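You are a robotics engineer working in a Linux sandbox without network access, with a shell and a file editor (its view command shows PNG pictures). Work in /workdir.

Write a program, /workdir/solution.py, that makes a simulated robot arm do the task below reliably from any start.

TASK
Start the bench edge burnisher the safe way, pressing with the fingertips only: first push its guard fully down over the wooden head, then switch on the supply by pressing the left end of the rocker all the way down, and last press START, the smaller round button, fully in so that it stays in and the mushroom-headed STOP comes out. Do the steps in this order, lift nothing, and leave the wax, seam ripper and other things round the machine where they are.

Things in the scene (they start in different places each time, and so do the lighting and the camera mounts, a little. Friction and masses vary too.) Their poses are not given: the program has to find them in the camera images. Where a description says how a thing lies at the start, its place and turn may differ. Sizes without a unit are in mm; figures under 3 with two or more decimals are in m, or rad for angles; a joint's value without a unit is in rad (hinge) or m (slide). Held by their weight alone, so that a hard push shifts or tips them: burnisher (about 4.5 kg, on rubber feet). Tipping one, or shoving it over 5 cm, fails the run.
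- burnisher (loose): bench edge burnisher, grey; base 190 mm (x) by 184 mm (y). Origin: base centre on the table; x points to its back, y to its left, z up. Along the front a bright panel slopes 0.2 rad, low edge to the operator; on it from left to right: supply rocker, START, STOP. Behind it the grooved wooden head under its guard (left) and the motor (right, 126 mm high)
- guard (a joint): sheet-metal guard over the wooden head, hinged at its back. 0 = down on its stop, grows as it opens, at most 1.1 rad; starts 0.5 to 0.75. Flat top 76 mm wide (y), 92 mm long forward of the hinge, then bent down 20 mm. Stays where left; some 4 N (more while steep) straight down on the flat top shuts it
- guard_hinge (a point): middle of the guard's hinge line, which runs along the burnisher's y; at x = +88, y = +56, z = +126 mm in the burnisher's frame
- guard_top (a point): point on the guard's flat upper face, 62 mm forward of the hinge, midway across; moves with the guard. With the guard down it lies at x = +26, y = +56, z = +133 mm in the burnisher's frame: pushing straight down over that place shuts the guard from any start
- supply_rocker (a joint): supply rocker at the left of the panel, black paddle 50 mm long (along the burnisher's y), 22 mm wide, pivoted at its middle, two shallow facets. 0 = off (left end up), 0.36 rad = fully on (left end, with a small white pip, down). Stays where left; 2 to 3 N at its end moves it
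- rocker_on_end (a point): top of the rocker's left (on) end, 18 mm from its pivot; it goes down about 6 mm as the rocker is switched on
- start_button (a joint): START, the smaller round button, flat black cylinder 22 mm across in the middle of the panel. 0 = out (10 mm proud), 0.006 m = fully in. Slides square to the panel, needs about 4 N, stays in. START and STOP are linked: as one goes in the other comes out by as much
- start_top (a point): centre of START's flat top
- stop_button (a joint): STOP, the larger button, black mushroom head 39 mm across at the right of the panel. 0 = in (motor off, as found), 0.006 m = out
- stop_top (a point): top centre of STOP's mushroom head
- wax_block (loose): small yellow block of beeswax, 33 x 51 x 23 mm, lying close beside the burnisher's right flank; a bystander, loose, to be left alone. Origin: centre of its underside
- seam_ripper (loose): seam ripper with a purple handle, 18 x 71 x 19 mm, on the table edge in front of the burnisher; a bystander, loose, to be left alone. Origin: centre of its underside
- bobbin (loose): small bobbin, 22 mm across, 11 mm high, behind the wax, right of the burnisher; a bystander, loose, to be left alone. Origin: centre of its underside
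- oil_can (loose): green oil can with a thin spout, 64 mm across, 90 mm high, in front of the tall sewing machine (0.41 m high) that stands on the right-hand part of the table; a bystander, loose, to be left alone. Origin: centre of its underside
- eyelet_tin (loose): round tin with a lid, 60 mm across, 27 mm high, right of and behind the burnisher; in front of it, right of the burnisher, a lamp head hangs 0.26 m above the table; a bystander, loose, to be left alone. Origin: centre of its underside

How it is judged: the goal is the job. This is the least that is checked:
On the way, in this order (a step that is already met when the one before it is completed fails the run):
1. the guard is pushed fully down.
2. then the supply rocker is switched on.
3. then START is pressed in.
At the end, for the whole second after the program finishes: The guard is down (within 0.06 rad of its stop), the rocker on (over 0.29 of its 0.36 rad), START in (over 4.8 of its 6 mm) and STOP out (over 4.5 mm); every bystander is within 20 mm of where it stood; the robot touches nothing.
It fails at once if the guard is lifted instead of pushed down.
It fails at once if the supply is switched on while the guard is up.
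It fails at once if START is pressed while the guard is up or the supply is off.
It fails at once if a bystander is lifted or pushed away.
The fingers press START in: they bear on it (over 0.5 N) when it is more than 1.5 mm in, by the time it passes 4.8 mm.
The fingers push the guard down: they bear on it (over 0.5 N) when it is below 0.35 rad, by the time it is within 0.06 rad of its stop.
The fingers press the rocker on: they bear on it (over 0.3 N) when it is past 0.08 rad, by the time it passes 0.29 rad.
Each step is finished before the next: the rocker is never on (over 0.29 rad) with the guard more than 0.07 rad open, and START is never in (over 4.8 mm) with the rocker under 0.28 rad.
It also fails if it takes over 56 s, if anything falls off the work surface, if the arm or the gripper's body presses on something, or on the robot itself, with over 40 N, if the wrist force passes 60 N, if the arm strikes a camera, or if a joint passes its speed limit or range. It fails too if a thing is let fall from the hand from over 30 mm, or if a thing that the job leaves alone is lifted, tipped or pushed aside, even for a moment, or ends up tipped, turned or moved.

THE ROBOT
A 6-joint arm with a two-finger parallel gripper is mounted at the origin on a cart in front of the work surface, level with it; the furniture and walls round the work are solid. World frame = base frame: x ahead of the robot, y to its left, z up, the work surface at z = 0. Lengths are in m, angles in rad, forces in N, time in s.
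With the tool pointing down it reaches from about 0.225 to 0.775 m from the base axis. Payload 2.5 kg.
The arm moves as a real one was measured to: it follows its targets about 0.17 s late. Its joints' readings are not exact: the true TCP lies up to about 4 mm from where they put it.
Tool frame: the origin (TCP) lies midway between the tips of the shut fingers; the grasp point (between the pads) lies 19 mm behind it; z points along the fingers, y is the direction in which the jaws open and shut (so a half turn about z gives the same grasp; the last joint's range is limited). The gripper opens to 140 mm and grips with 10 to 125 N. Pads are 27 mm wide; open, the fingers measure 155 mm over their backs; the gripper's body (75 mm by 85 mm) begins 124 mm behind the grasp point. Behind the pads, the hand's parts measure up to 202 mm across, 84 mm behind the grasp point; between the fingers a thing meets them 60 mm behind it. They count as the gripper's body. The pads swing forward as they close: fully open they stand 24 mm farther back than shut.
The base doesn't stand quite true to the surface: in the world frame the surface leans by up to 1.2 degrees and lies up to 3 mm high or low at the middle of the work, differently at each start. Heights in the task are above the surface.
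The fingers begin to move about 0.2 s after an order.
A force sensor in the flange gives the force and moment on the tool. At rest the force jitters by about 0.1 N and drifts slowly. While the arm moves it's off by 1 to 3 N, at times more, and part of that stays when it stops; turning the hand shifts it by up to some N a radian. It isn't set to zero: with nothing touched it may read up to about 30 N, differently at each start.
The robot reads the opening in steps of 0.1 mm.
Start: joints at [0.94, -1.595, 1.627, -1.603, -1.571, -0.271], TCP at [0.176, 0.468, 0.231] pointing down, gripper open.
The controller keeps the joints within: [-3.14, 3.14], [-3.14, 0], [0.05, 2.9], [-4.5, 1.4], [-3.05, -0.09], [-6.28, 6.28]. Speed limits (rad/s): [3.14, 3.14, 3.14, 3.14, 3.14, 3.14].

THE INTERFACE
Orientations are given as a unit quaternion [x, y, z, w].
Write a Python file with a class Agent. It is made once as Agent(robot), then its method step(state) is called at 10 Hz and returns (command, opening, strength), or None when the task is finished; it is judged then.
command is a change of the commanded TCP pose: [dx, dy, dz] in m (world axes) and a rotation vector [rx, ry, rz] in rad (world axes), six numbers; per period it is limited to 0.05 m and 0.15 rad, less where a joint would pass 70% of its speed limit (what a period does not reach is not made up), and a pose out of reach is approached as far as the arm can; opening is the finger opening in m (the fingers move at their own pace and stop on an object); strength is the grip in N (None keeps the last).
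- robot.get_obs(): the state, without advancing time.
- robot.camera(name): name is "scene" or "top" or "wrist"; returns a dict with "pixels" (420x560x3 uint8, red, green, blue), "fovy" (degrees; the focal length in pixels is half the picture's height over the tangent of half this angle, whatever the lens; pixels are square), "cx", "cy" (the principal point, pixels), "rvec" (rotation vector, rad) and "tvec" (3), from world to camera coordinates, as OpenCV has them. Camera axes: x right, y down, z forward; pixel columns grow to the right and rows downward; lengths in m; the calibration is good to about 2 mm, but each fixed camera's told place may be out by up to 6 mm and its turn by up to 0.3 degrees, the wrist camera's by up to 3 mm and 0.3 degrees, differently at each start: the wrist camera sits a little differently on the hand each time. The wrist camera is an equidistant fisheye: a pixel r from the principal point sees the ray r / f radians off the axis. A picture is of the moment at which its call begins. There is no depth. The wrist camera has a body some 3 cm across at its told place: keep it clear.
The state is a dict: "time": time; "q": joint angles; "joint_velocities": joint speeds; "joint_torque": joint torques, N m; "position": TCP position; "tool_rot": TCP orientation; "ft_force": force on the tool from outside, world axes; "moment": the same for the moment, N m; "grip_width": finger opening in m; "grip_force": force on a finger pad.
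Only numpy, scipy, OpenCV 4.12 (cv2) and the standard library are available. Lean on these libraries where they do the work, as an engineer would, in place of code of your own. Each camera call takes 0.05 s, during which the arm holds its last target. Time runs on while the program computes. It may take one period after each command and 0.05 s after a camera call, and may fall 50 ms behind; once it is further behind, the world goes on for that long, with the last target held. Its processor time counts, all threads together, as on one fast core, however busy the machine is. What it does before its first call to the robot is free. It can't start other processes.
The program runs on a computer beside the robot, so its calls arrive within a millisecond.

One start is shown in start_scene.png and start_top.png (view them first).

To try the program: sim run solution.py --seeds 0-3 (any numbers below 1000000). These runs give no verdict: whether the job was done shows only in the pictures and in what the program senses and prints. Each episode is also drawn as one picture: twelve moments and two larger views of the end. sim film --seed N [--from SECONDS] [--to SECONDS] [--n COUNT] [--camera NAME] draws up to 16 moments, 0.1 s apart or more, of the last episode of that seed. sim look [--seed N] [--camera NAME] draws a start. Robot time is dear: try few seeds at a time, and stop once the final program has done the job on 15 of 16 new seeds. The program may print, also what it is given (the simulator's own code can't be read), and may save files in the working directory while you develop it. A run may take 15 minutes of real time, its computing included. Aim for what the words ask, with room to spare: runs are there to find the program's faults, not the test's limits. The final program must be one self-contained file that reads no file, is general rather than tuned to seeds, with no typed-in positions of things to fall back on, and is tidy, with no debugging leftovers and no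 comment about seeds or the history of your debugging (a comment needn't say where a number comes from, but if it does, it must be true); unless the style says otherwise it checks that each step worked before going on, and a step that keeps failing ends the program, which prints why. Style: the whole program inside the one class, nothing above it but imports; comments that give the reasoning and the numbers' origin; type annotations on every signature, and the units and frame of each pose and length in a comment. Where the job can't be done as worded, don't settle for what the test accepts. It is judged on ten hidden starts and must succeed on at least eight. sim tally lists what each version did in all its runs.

View /workdir/start_scene.png

View /workdir/start_top.png

```bash
cd /workdir; ls -la; sim --help; sim run --help; sim look --help; sim film --help; nproc; python3 -c "import cv2,scipy;print(cv2.__version__,scipy.__version__)"
```

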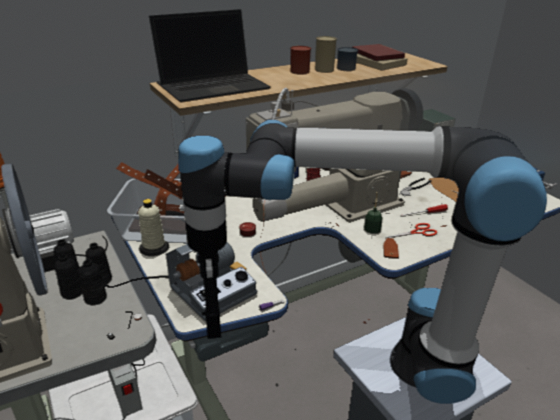

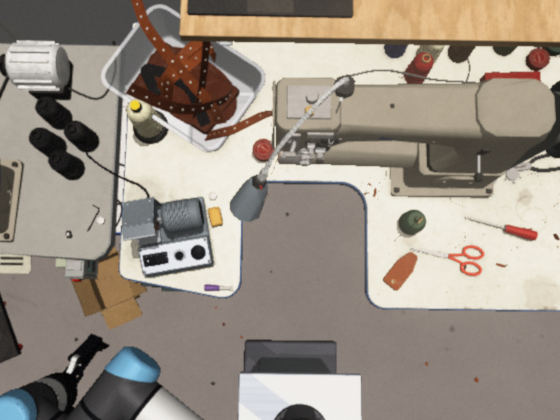

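```text
total 664
drwxr-xr-x  3 agent agent   4096 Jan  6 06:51 .
drwxr-xr-x 23 root  root    4096 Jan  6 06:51 ..
drwxr-xr-x  2 agent agent   4096 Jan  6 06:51 pics
-rw-r--r--  1 agent agent 319023 Jan  1  1970 start_scene.png
-rw-r--r--  1 agent agent 344683 Jan  1  1970 start_top.png
usage: sim [-h] {run,look,film,tally} ...

positional arguments:
  {run,look,film,tally}

options:
  -h, --help            show this help message and exit
usage: sim run [-h] [--seeds SEEDS] [--film] program

positional arguments:
  program

options:
  -h, --help     show this help message and exit
  --seeds SEEDS
  --film
usage: sim look [-h] [--seed SEED] [--camera CAMERA]

options:
  -h, --help       show this help message and exit
  --seed SEED
  --camera CAMERA
usage: sim film [-h] [--seed SEED] [--from START] [--to STOP] [--n N]
                [--camera CAMERA]

options:
  -h, --help       show this help message and exit
  --seed SEED
  --from START
  --to STOP
  --n N
  --camera CAMERA
4
4.12.0 1.16.1
```

```bash
cd /workdir; for s in 0 1 2 3 4 5; do sim look --seed $s --camera top; done; sim look --seed 0 --camera wrist; ls pics; sim tally
```

```text
picture: /workdir/pics/look_1.png
picture: /workdir/pics/look_2.png
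picture: /workdir/pics/look_3.png
picture: /workdir/pics/look_4.png
picture: /workdir/pics/look_5.png
picture: /workdir/pics/look_6.png
picture: /workdir/pics/look_7.png
look_1.png
look_2.png
look_3.png
look_4.png
look_5.png
look_6.png
look_7.png
no runs yet
```

```bash
cd /workdir; python3 -c "
import cv2,numpy as np
im=[cv2.imread(f'pics/look_{i}.png') for i in range(1,7)]
print(im[0].shape)
c=[cv2.resize(i[130:350,50:300],None,fx=2.4,fy=2.4,interpolation=cv2.INTER_CUBIC) for i in im]
cv2.imwrite('m.png',np.vstack([np.hstack(c[:3]),np.hstack(c[3:])]))"
```

View /workdir/m.png

View /workdir/pics/look_7.png

```text
(420, 560, 3)
```

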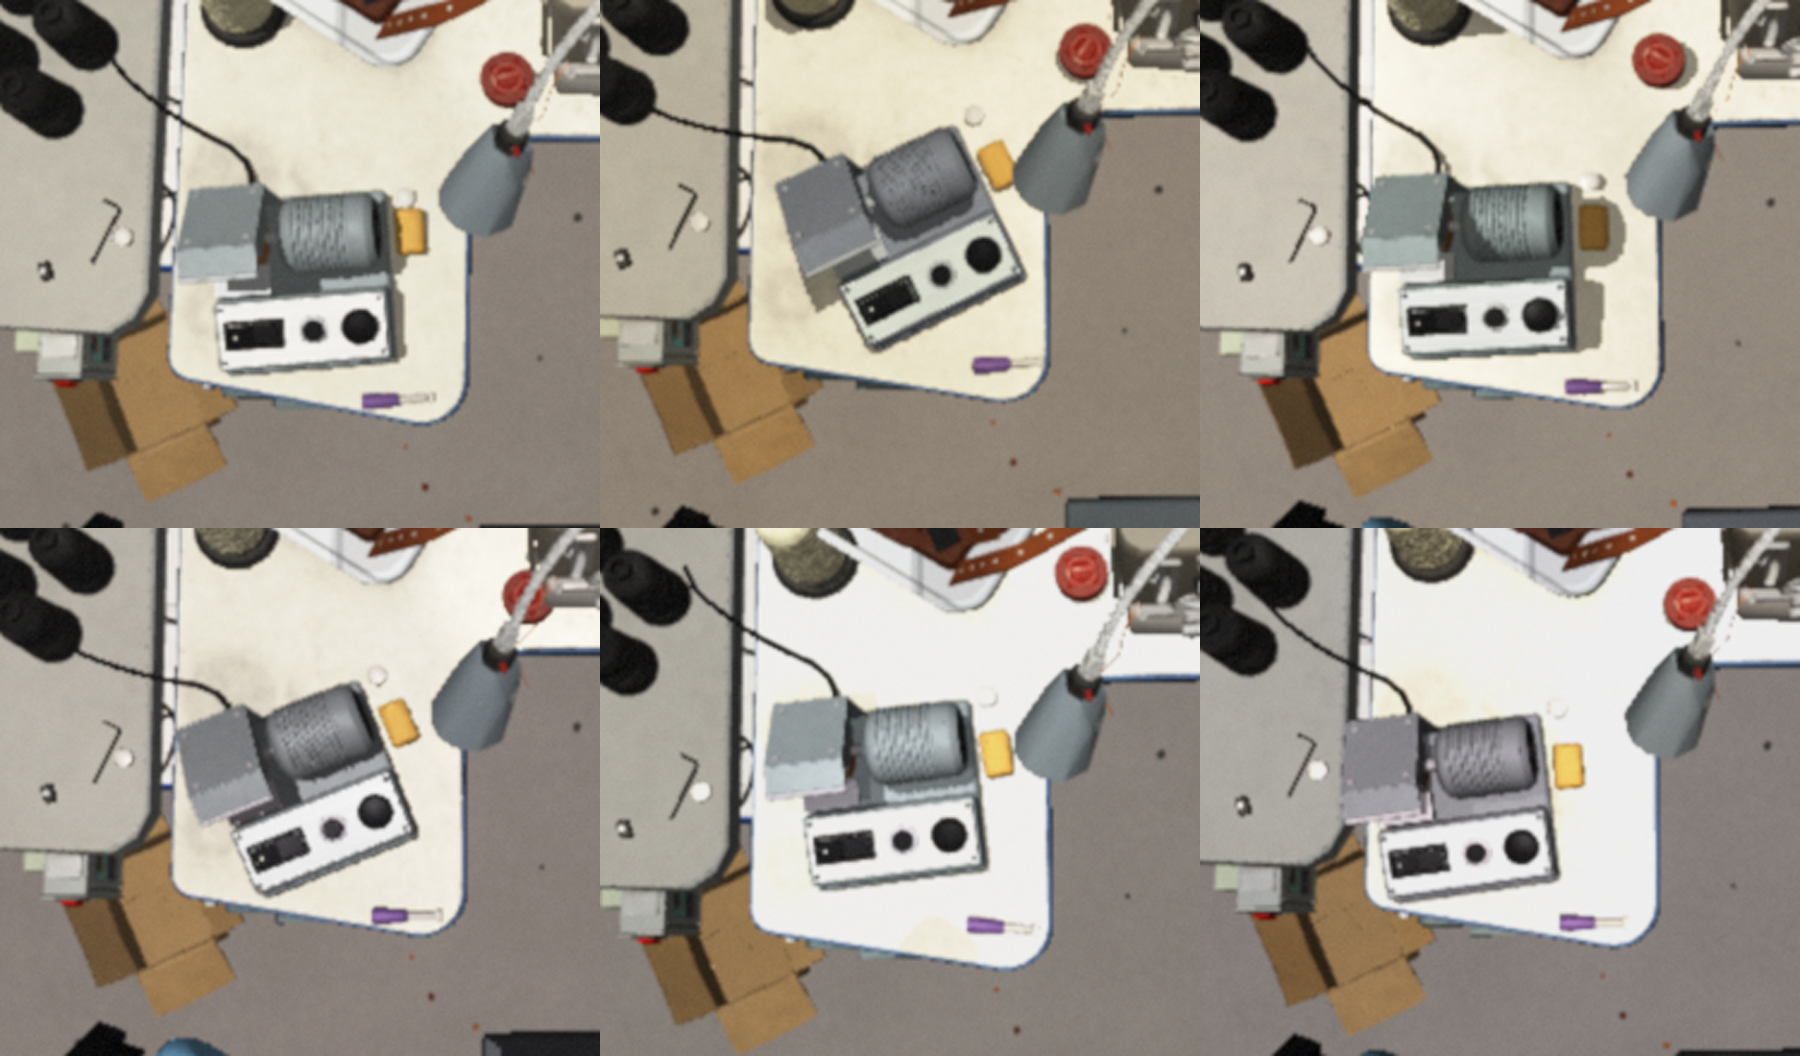

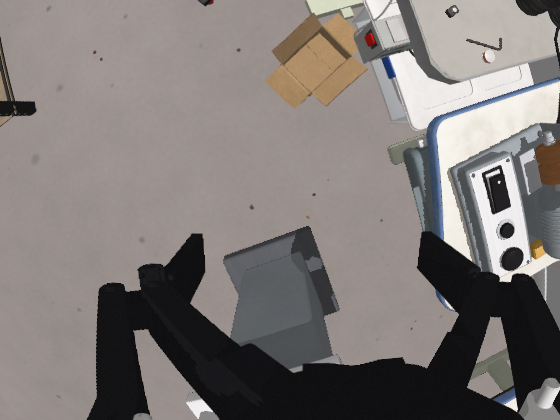

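```bash
cd /workdir; mkdir -p d; cat > p0.py <<'E'
import numpy as np, cv2, pickle, time, os
class Agent:
    def __init__(s, robot): s.r=robot; s.n=0
    def step(s, st):
        if s.n==0:
            d={c:s.r.camera(c) for c in ('top','scene','wrist')}; d['st']=st
            k=len([f for f in os.listdir('/workdir/d') if f.startswith('s')])
            pickle.dump(d,open(f'/workdir/d/s{k}.pk','wb'))
            print(st)
            for c in ('top','scene','wrist'):
                R=cv2.Rodrigues(np.array(d[c]['rvec']))[0]
                print(c,{k:v for k,v in d[c].items() if k!='pixels'},-R.T@d[c]['tvec'],R)
            return None
E
sim run p0.py --seeds 0-1; ls d
```

```text
seed 0: ran (1.45 s)
  peaks (forces smoothed over 0.04 s; joint_speed as a share of its limit): {'wrist_N': 0.02, 'joint_speed': 0.0}
  printed:
    {'time': 0.0, 'q': array([ 0.939696, -1.5945  ,  1.6272  , -1.6035  , -1.5708  , -0.271308]), 'joint_velocities': array([ 0.00039839, -0.00027715, -0.00093696, -0.0002861 , -0.00059851,
           -0.0002087 ]), 'joint_torque': array([ 9.11632805e-03, -2.30250240e+01, -2.36775821e+01, -2.66440697e+00,
           -3.00571229e-02,  1.60520185e-02]), 'position': array([0.17604236, 0.4679931 , 0.23119886]), 'tool_rot': array([8.22216475e-01, 5.69174901e-01, 2.33741259e-06, 1.13257241e-06]), 'ft_force': array([ 3.23529288,  5.62669748, -9.38698347]), 'moment': array([ 0.1390727 , -0.18323798, -0.06061165]), 'grip_force': 0.0, 'grip_width': 0.14003000000000002}
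    top {'fovy': 42.58666839501843, 'cx': 274.11480977686386, 'cy': 213.9679820037112, 'rvec': array([ 2.14188607, -2.13770511,  0.14986805]), 'tvec': array([0.0822787 , 0.58505087, 1.35359531])} [0.37747912 0.07048354 1.42611926] [[ 0.002623   -0.99995635 -0.00896725]
     [-0.9889237  -0.00126309 -0.14841943]
     [ 0.14840162  0.00925723 -0.98888385]]
    scene {'fovy': 46.46414421242031, 'cx': 286.80525306565784, 'cy': 221.4445391819518, 'rvec': array([ 1.13330696, -2.1059952 ,  1.13289987]), 'tvec': array([0.33449036, 0.32065962, 1.20040008])} [-0.5485563   0.70719346  0.92446208] [[-0.53507438 -0.84413744 -0.03357661]
     [-0.43721533  0.31070855 -0.84398042]
     [ 0.72286801 -0.43691209 -0.53532201]]
    wrist {'fovy': 63.44137204666003, 'cx': 280.61518507891174, 'cy': 205.49046720369066, 'rvec': array([-2.87318784,  0.52169807,  0.05793631]), 'tvec': array([0.01990733, 0.4586211 , 0.57190437])} [0.18300746 0.54480849 0.45551751] [[ 9.36188506e-01 -3.51497867e-01  5.75629363e-04]
     [-3.42807261e-01 -9.12677355e-01  2.22493207e-01]
     [-7.76805237e-02 -2.08492913e-01 -9.74934070e-01]]
seed 1: ran (1.45 s)
  peaks (forces smoothed over 0.04 s; joint_speed as a share of its limit): {'wrist_N': 0.03, 'joint_speed': 0.0}
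  printed:
    {'time': 0.0, 'q': array([ 0.939696, -1.5945  ,  1.6272  , -1.6035  , -1.5708  , -0.271296]), 'joint_velocities': array([-3.06411352e-05,  1.98444118e-04, -7.55995696e-04, -1.67489674e-04,
            7.79426839e-04,  6.76419902e-04]), 'joint_torque': array([-4.35197823e-01, -2.22392140e+01, -2.37064093e+01, -2.69530690e+00,
            2.96989879e-03,  3.72954269e-02]), 'position': array([0.17604236, 0.4679931 , 0.23119886]), 'tool_rot': array([8.22219890e-01, 5.69169967e-01, 2.33741938e-06, 1.13255839e-06]), 'ft_force': array([ 0.67448199, -5.78585158, -2.43194005]), 'moment': array([-0.04970498,  0.02925162, -0.06284663]), 'grip_force': 0.0, 'grip_width': 0.14003000000000002}
    top {'fovy': 42.58666839501843, 'cx': 274.11480977686386, 'cy': 213.9679820037112, 'rvec': array([ 2.14847172, -2.18920255,  0.12479479]), 'tvec': array([0.0767098 , 0.55005407, 1.37056647])} [0.40027989 0.07722286 1.42151643] [[-0.01908824 -0.99980141  0.00572513]
     [-0.99397528  0.01835825 -0.10805604]
     [ 0.10792948 -0.00775324 -0.99412832]]
    scene {'fovy': 46.46414421242031, 'cx': 286.80525306565784, 'cy': 221.4445391819518, 'rvec': array([ 1.19691136, -2.08624707,  1.14463986]), 'tvec': array([0.36897763, 0.34594959, 1.19465779])} [-0.51737767  0.73683915  0.93403493] [[-0.50676174 -0.86207527  0.00433171]
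     [-0.46680036  0.27017235 -0.84208333]
     [ 0.7247689  -0.42875766 -0.53933006]]
    wrist {'fovy': 63.44137204666003, 'cx': 280.61518507891174, 'cy': 205.49046720369066, 'rvec': array([-2.87318773,  0.52169832,  0.05793633]), 'tvec': array([0.01990605, 0.45862091, 0.57190444])} [0.1830087  0.54480788 0.45551759] [[ 9.36188443e-01 -3.51498033e-01  5.75643194e-04]
     [-3.42807420e-01 -9.12677279e-01  2.22493276e-01]
     [-7.76805723e-02 -2.08492968e-01 -9.74934055e-01]]
2 run
s0.pk
s1.pk
```

```bash
cd /workdir; cat > p1.py <<'E'
import numpy as np, cv2, pickle
from scipy.spatial.transform import Rotation as Ro
def down(yaw,tilt=0): return Ro.from_euler('z',yaw)*Ro.from_euler('y',-tilt)*Ro.from_euler('x',np.pi)
class Agent:
    def __init__(s, robot): s.r=robot; s.g=None
    def step(s, st):
        s.st=st
        if s.g is None: s.p=st['position'].copy(); s.R=Ro.from_quat(st['tool_rot']); s.g=s.main()
        c=next(s.g,None)
        return None if c is None else (c,0.0,40)
    def move(s,p,R,v=0.2,w=0.9):
        p=np.array(p); d=p-s.p; r=(R*s.R.inv()).as_rotvec()
        n=int(np.ceil(max(np.linalg.norm(d)/v,np.linalg.norm(r)/w,0.2)*15))
        u=np.diff((1-np.cos(np.linspace(0,np.pi,n+1)))/2)
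        for k in u: yield np.r_[d*k,r*k]
        s.p=p; s.R=R
        for i in range(6): yield np.zeros(6)
    def main(s):
        out=[]
        for p,R in [([0.36,0.36,0.26],down(0.08)),([0.40,0.33,0.16],down(0.08)),([0.44,0.34,0.11],down(0.08)),([0.38,0.33,0.16],down(0.08)),
                    ([0.38,0.33,0.16],down(1.65)),([0.38,0.33,0.16],down(3.2)),([0.44,0.34,0.11],down(3.2)),([0.40,0.38,0.10],down(3.2,-0.3))]:
            yield from s.move(p,R)
            c=s.r.camera('wrist'); c['st']=s.st; out.append(c); print(s.st['time'],s.st['position']-p,s.st['ft_force'],s.st['q'],s.st['grip_width'])
        pickle.dump(out,open('/workdir/d/e0.pk','wb'))
E
sim run p1.py --seeds 0; python3 -c "
import cv2,numpy as np,pickle
o=pickle.load(open('d/e0.pk','rb'));c=[x['pixels'][...,::-1] for x in o];c.append(c[0]*0)
cv2.imwrite('m.png',np.vstack([np.hstack(c[i:i+3]) for i in (0,3,6)]))"
```

View /workdir/m.png

```text
seed 0: ran (16.8 s)
  peaks (forces smoothed over 0.04 s; joint_speed as a share of its limit): {'wrist_N': 1.66, 'joint_speed': 0.34}
  printed:
    2.5 [-6.10069060e-06  2.06646463e-06  1.01339028e-06] [  6.46088583   2.48467629 -10.00358319] [ 0.519072 -1.572012  1.531524 -1.530312 -1.5708    0.439044] 0.0
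    4.05 [-7.69412511e-06  1.67420558e-06  8.18588325e-06] [ 6.88515301  1.74773127 -9.91587819] [ 0.428436 -1.528452  1.743744 -1.78608  -1.5708    0.348444] 0.0
    5.2 [-1.30413086e-05 -4.05486990e-06  1.08686002e-05] [ 6.39369744  1.74831402 -9.9314832 ] [ 0.414516 -1.407012  1.740816 -1.904592 -1.5708    0.334524] 0.0
    6.45 [ 8.67794509e-06  4.50106482e-06 -1.08608996e-05] [  7.69872651   2.37232756 -10.31695267] [ 0.445596 -1.56546   1.781784 -1.787124 -1.5708    0.365592] 0.0
    9.8 [-2.42734326e-06 -8.03208713e-07 -2.81782951e-06] [ 1.06668172  5.88760174 -9.98075552] [ 0.445596 -1.565484  1.781784 -1.787088 -1.5708   -1.20438 ] 0.0
    13.05 [-2.42734326e-06 -8.03208713e-07 -2.81782951e-06] [-2.49204653 -0.42552896 -9.82453592] [ 0.445596 -1.565484  1.781784 -1.787088 -1.5708   -2.754372] 0.0
    14.3 [-1.44520254e-05 -4.67560064e-06  6.42425687e-06] [-4.01259313 -0.18052114 -9.06061872] [ 0.414516 -1.407012  1.740828 -1.904604 -1.5708   -2.785476] 0.0
    15.45 [ 4.25125994e-06 -1.62692604e-06  7.45551565e-06] [ -2.67467689  -1.20536184 -10.79477973] [ 0.61338  -1.530948  2.02116  -2.318028 -1.7271   -2.60688 ] 0.0
seed 0 drawn, picture: /workdir/pics/film_3_0.png
1 run
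```

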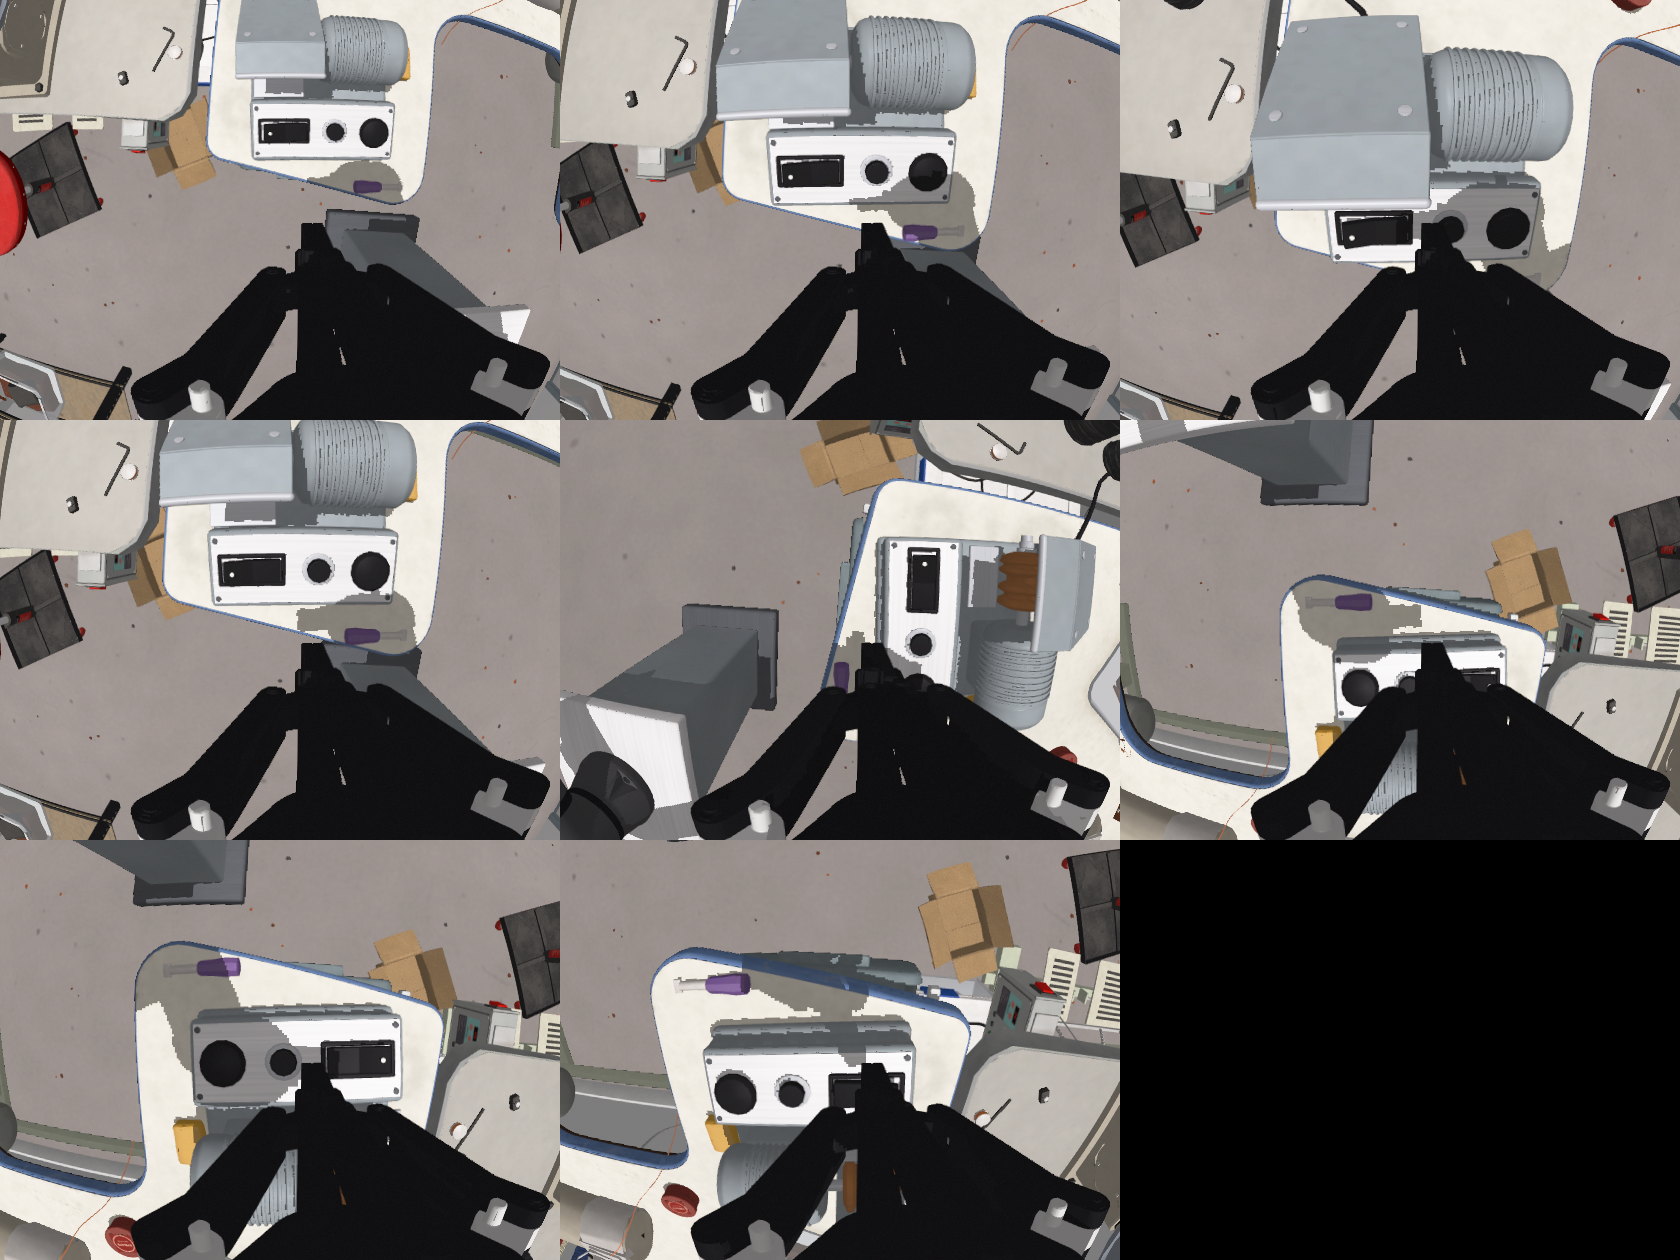

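```bash
cd /workdir; python3 -c "
import cv2,numpy as np,pickle
o=pickle.load(open('d/e0.pk','rb'));c=[x['pixels'][...,::-1] for x in o]
g=lambda a:(255*(a/255.)**0.55).astype(np.uint8)
z=lambda a:cv2.resize(g(a),None,fx=4,fy=4,interpolation=cv2.INTER_CUBIC)
cv2.imwrite('m.png',np.vstack([np.hstack([z(c[3][90:210,190:420]),z(c[6][160:280,180:410])]),np.hstack([z(c[4][100:220,290:520]),z(c[7][190:310,135:365])]),np.hstack([z(c[2][170:290,200:430]),z(c[0][70:190,210:440])])]))"
```

View /workdir/m.png

View /workdir/pics/film_3_0.png

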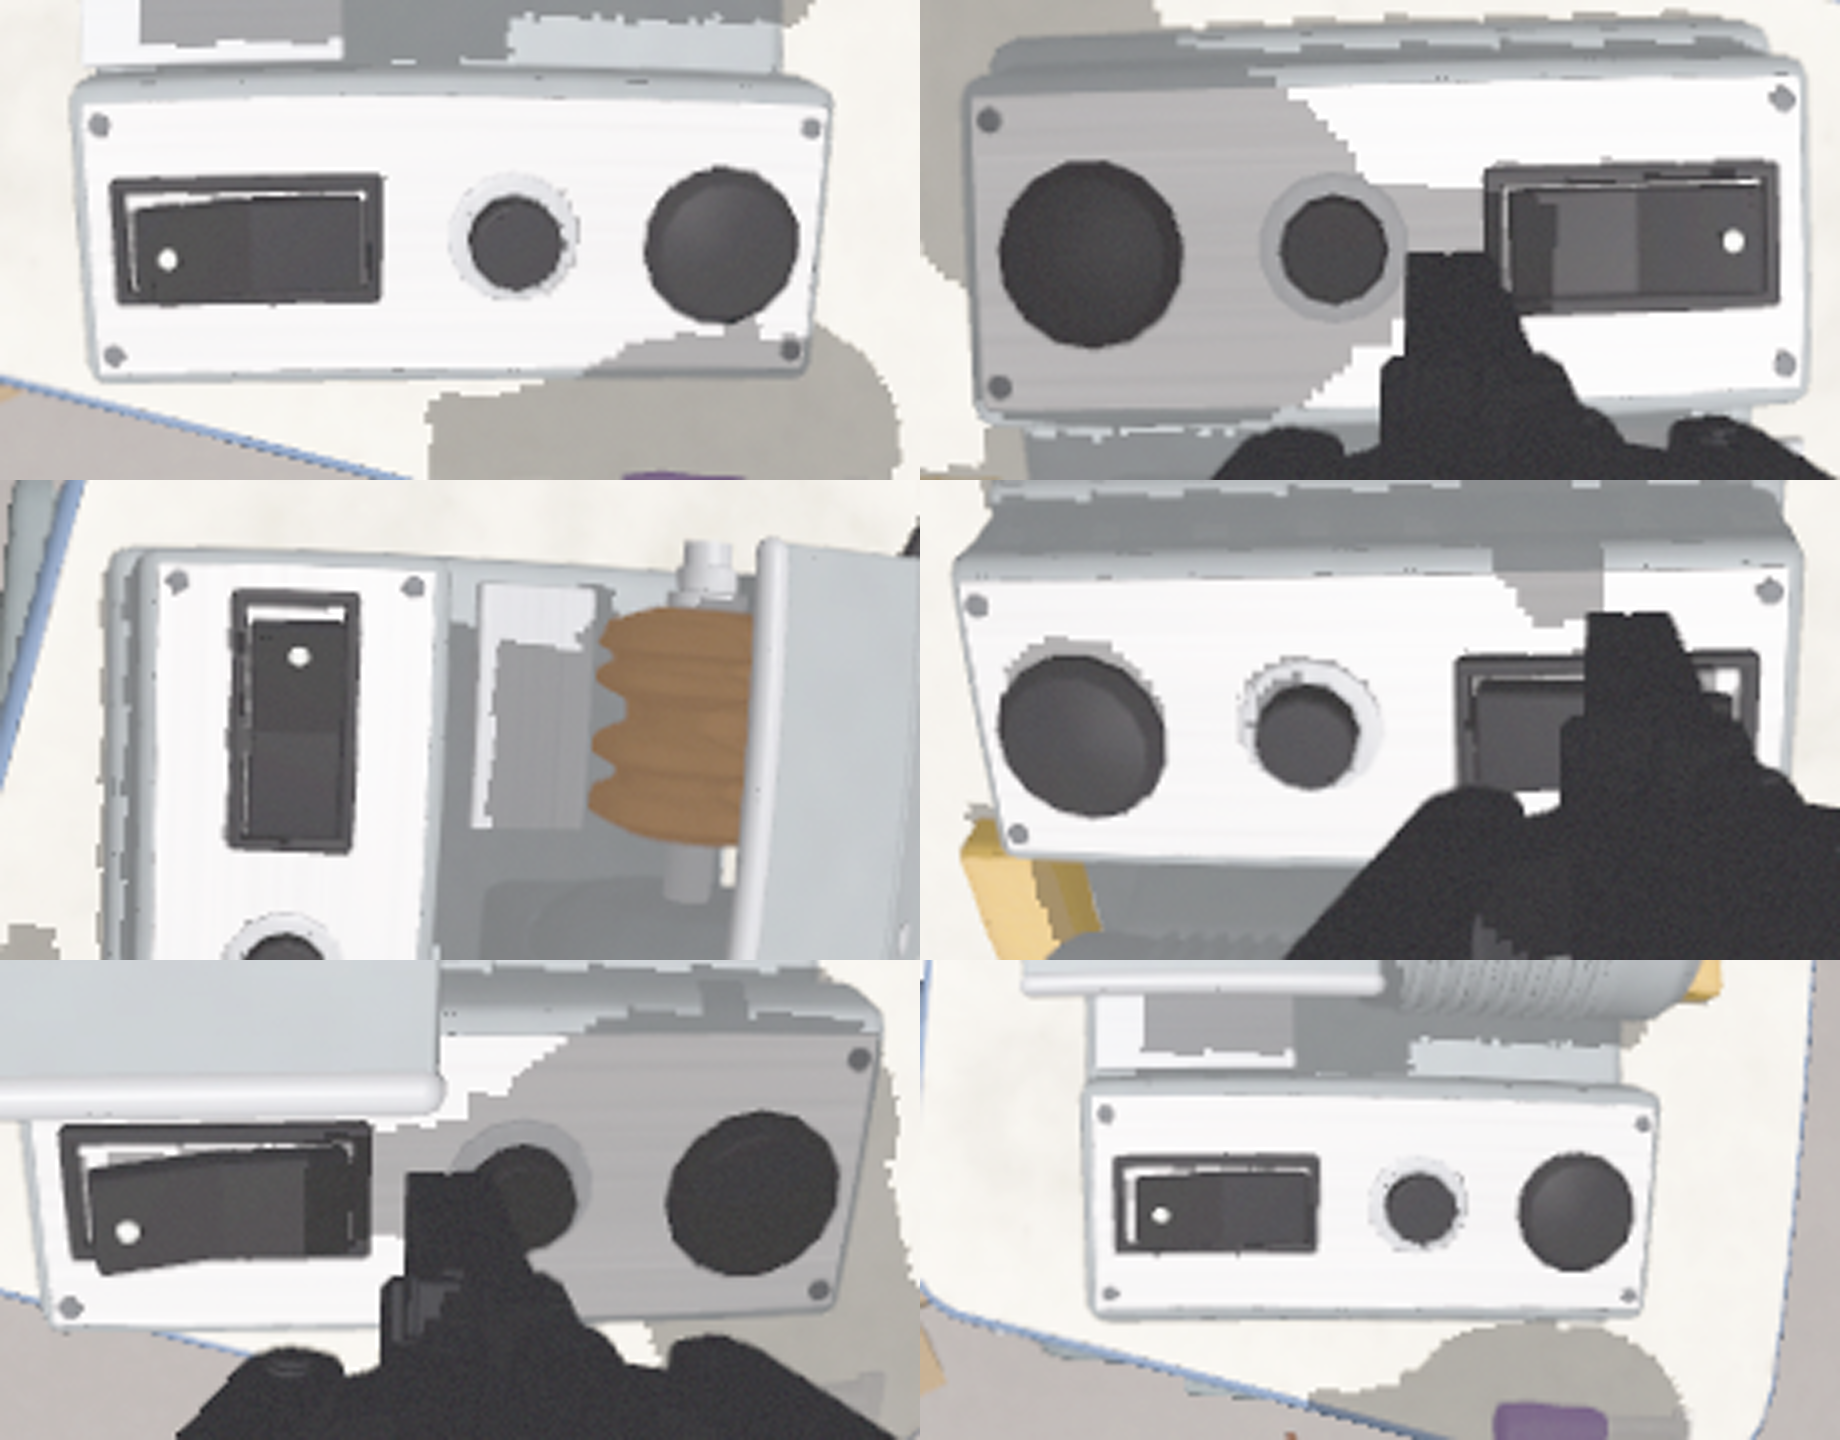

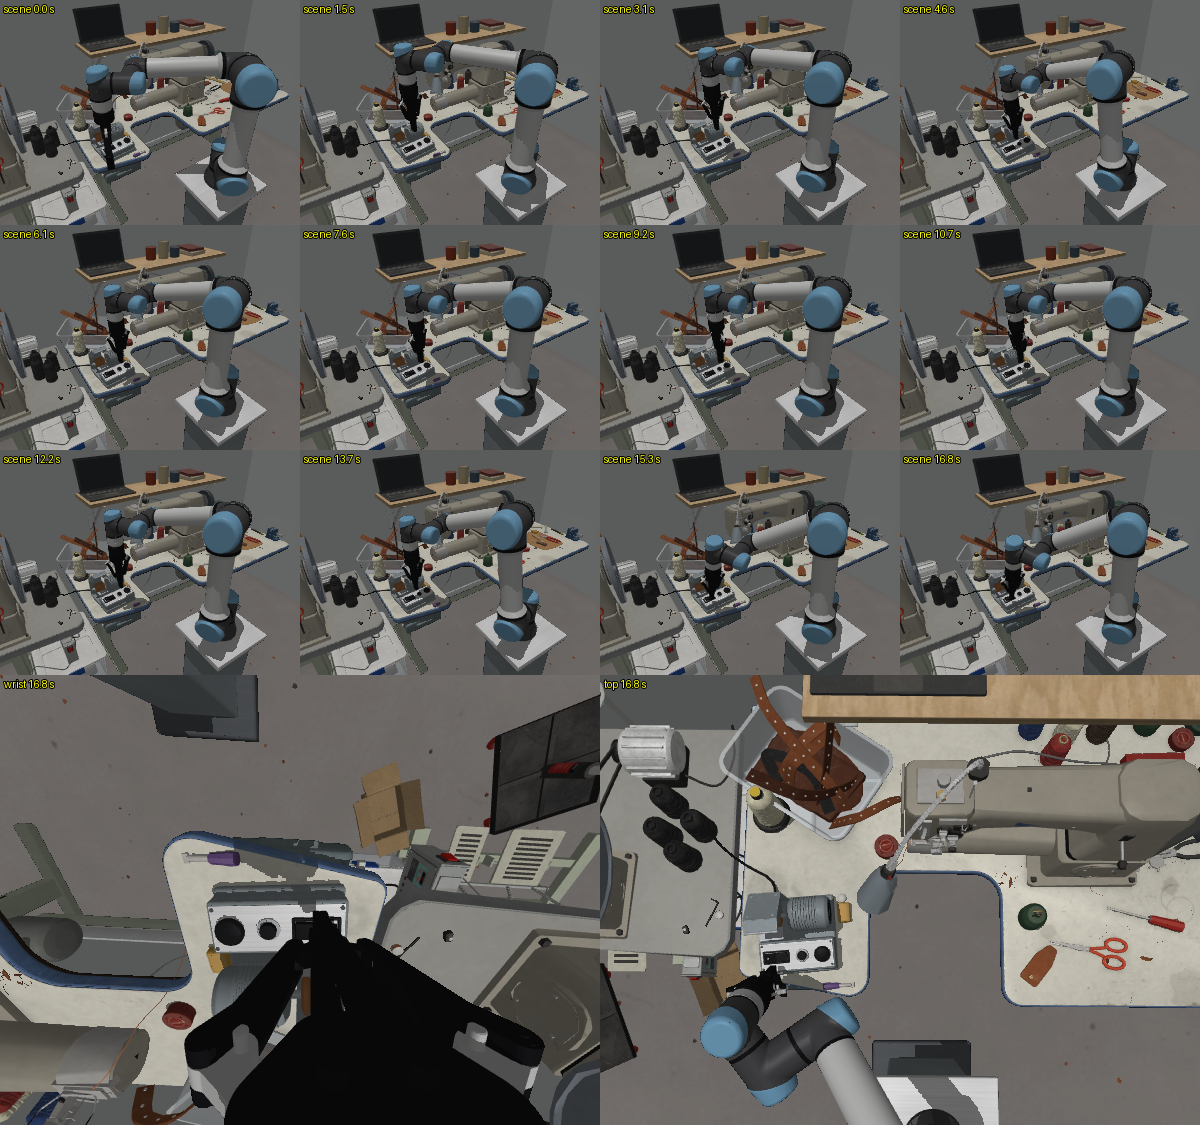

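```bash
cd /workdir; cat > ba.py <<'E'
import cv2,numpy as np,pickle
from scipy.spatial.transform import Rotation as Ro
from scipy.optimize import least_squares
np.set_printoptions(precision=2,suppress=True)
o=pickle.load(open('d/e0.pk','rb'))
org={3:(190,90,0,0),6:(180,160,920,0),4:(290,100,0,480),7:(135,190,920,480),2:(200,170,0,960),0:(210,70,920,960)}
Z={'sBL':{3:(99,124),6:(1785,362),4:(413,586),0:(1105,1113)},
'sFL':{3:(114,356),6:(1782,98),4:(177,581),7:(1770,590),2:(70,1307),0:(1110,1294)},
'sBR':{3:(811,128),6:(1000,387),7:(1018,833),2:(859,1059),0:(1643,1124)},
'sFR':{3:(790,349),6:(989,120),7:(976,605),2:(819,1290),0:(1629,1295)},
'pip':{3:(168,259),6:(1733,241),4:(299,656),2:(127,1231),0:(1161,1215)},
'start':{3:(516,245),6:(1334,250),7:(1308,742),0:(1421,1209)},
'stop':{3:(722,245),6:(1091,254),7:(1082,736),2:(752,1193),0:(1576,1212)},
'bzBL':{3:(110,178),4:(360,592),2:(60,1125),0:(1114,1156),6:(1779,304)},
'bzBR':{3:(383,174),4:(352,854),2:(371,1122),0:(1320,1155)},
'bzFR':{3:(381,302),4:(226,848),2:(371,1257),0:(1318,1252),6:(1484,168),7:(1455,657)},
'bzFL':{3:(117,304),4:(232,590),0:(1117,1252),6:(1778,161),7:(1759,651)},
'pdBL':{3:(134,210),4:(345,622),2:(90,1172),0:(1136,1178)},
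}
obs=[(n,v,np.array([(u[0]-org[v][2]+.5)/4-.5+org[v][0],(u[1]-org[v][3]+.5)/4-.5+org[v][1]])) for n in Z for v,u in Z[n].items()]
G={'gs1':{1:(173,46),2:(155,115),3:(179,18)},'gs2':{1:(273,43),2:(285,110),3:(278,14),4:(517,213)},'gs3':{2:(182,29),},'gs4':{2:(278,23)},
'lipL':{0:(236,77),1:(158,116),2:(138,204),3:(162,82),4:(482,116)},'lipR':{0:(325,76),1:(289,112),2:(310,203),3:(293,76),4:(476,229)}}
for n in ('gs1','gs2','lipL','lipR'):
    Z[n]=G[n]; obs+=[(n,v,np.array(u,float)) for v,u in G[n].items()]
N=list(Z)
def proj(c,P,e):
    q=Ro.from_rotvec(e[3:]).apply(Ro.from_rotvec(c['rvec']).apply(P)+c['tvec'])+e[:3]
    f=210/np.tan(np.radians(c['fovy'])/2); r=np.hypot(*q[:2])
    return q[:2]/r*np.arctan2(r,q[2])*f+[c['cx'],c['cy']]
def res(x): return np.r_[np.concatenate([proj(o[v],x[6+3*N.index(n):][:3],x[:6])-u for n,v,u in obs]),x[:3]/.005,x[3:6]/.008]
s=least_squares(res,np.r_[np.zeros(6),np.tile([.45,.33,.05],len(N))],loss='soft_l1')
print(s.x[:6]*1000,np.std(s.fun))
P={n:s.x[6+3*i:][:3]*1000 for i,n in enumerate(N)}
c=sum(P[k] for k in N[:4])/4
y=P['sBL']+P['sFL']-P['sBR']-P['sFR'];y/=np.linalg.norm(y)
x=P['sBL']-P['sFL']+P['sBR']-P['sFR'];x-=x@y*y;x/=np.linalg.norm(x);R=np.array([x,y,np.cross(x,y)]);print(c,R*100)
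Rb=Ro.from_euler('y',-0.2).as_matrix()@R
for n in N: print(n,P[n],R@(P[n]-c),Rb@(P[n]-c))
st=o[0]['st'];Rt=Ro.from_quat(st['tool_rot'])
for d in ([0,0,0],[.0135,0,0],[.0135,.007,0],[.0135,-.007,0],[.011,0,0]): print(d,proj(o[0],st['position']+Rt.apply(d),s.x[:6]),proj(o[0],st['position']+Rt.apply(d),np.zeros(6)))
E
python3 ba.py
```

```text
[ 3.01  0.55 -2.05 -5.27 -7.44  0.91] 0.5760246793329693
[438.04 332.93  65.18] [[ 97.91   8.73  18.35]
 [ -9.03  99.59   0.82]
 [-18.21  -2.46  98.3 ]]
sBL [458.1  418.39  70.77] [28.13 83.35 -0.25] [27.62 83.35  5.34]
sFL [402.96 412.97  60.94] [-28.13  82.85   0.25] [-27.62  82.85  -5.34]
sBR [472.82 252.54  69.86] [ 27.89 -83.15   0.25] [ 27.29 -83.15   5.79]
sFR [418.28 247.79  59.13] [-27.89 -83.05  -0.25] [-27.29 -83.05  -5.79]
pip [428.83 398.66  82.72] [-0.06 66.44 17.31] [-3.5  66.44 16.95]
start [437.78 320.8   72.71] [  0.07 -11.99   7.75] [ -1.47 -11.99   7.61]
stop [442.51 271.81  70.02] [ -0.07 -61.23   5.45] [ -1.16 -61.23   5.33]
bzBL [445.5  415.12  69.72] [15.31 81.22  1.09] [14.79 81.22  4.11]
bzBR [451.06 352.73  69.08] [15.2  18.58  0.98] [14.7  18.58  3.98]
bzFR [421.09 350.15  63.6 ] [-15.38  18.67   1.11] [-15.29  18.67  -1.96]
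bzFL [415.86 412.23  64.15] [-14.98  80.97   1.09] [-14.9   80.97  -1.91]
pdBL [439.18 407.24  80.08] [10.34 74.03 12.61] [ 7.63 74.03 14.42]
gs1 [516.4  422.24 192.96] [107.98  82.91 109.15] [ 84.14  82.91 128.43]
gs2 [521.52 366.86 190.23] [107.65  27.27 106.89] [ 84.27  27.27 126.15]
lipL [476.99 428.63 192.94] [ 69.94  92.83 116.15] [ 45.47  92.83 127.73]
lipR [483.69 354.   194.32] [ 70.24  17.92 118.12] [ 45.37  17.92 129.72]
[0, 0, 0] [311.87 240.8 ] [309.84 237.93]
[0.0135, 0, 0] [312.41 221.98] [310.3  219.24]
[0.0135, 0.007, 0] [322.6  221.96] [320.43 219.21]
[0.0135, -0.007, 0] [302.17 222.  ] [300.12 219.25]
[0.011, 0, 0] [312.32 225.52] [310.22 222.74]
```

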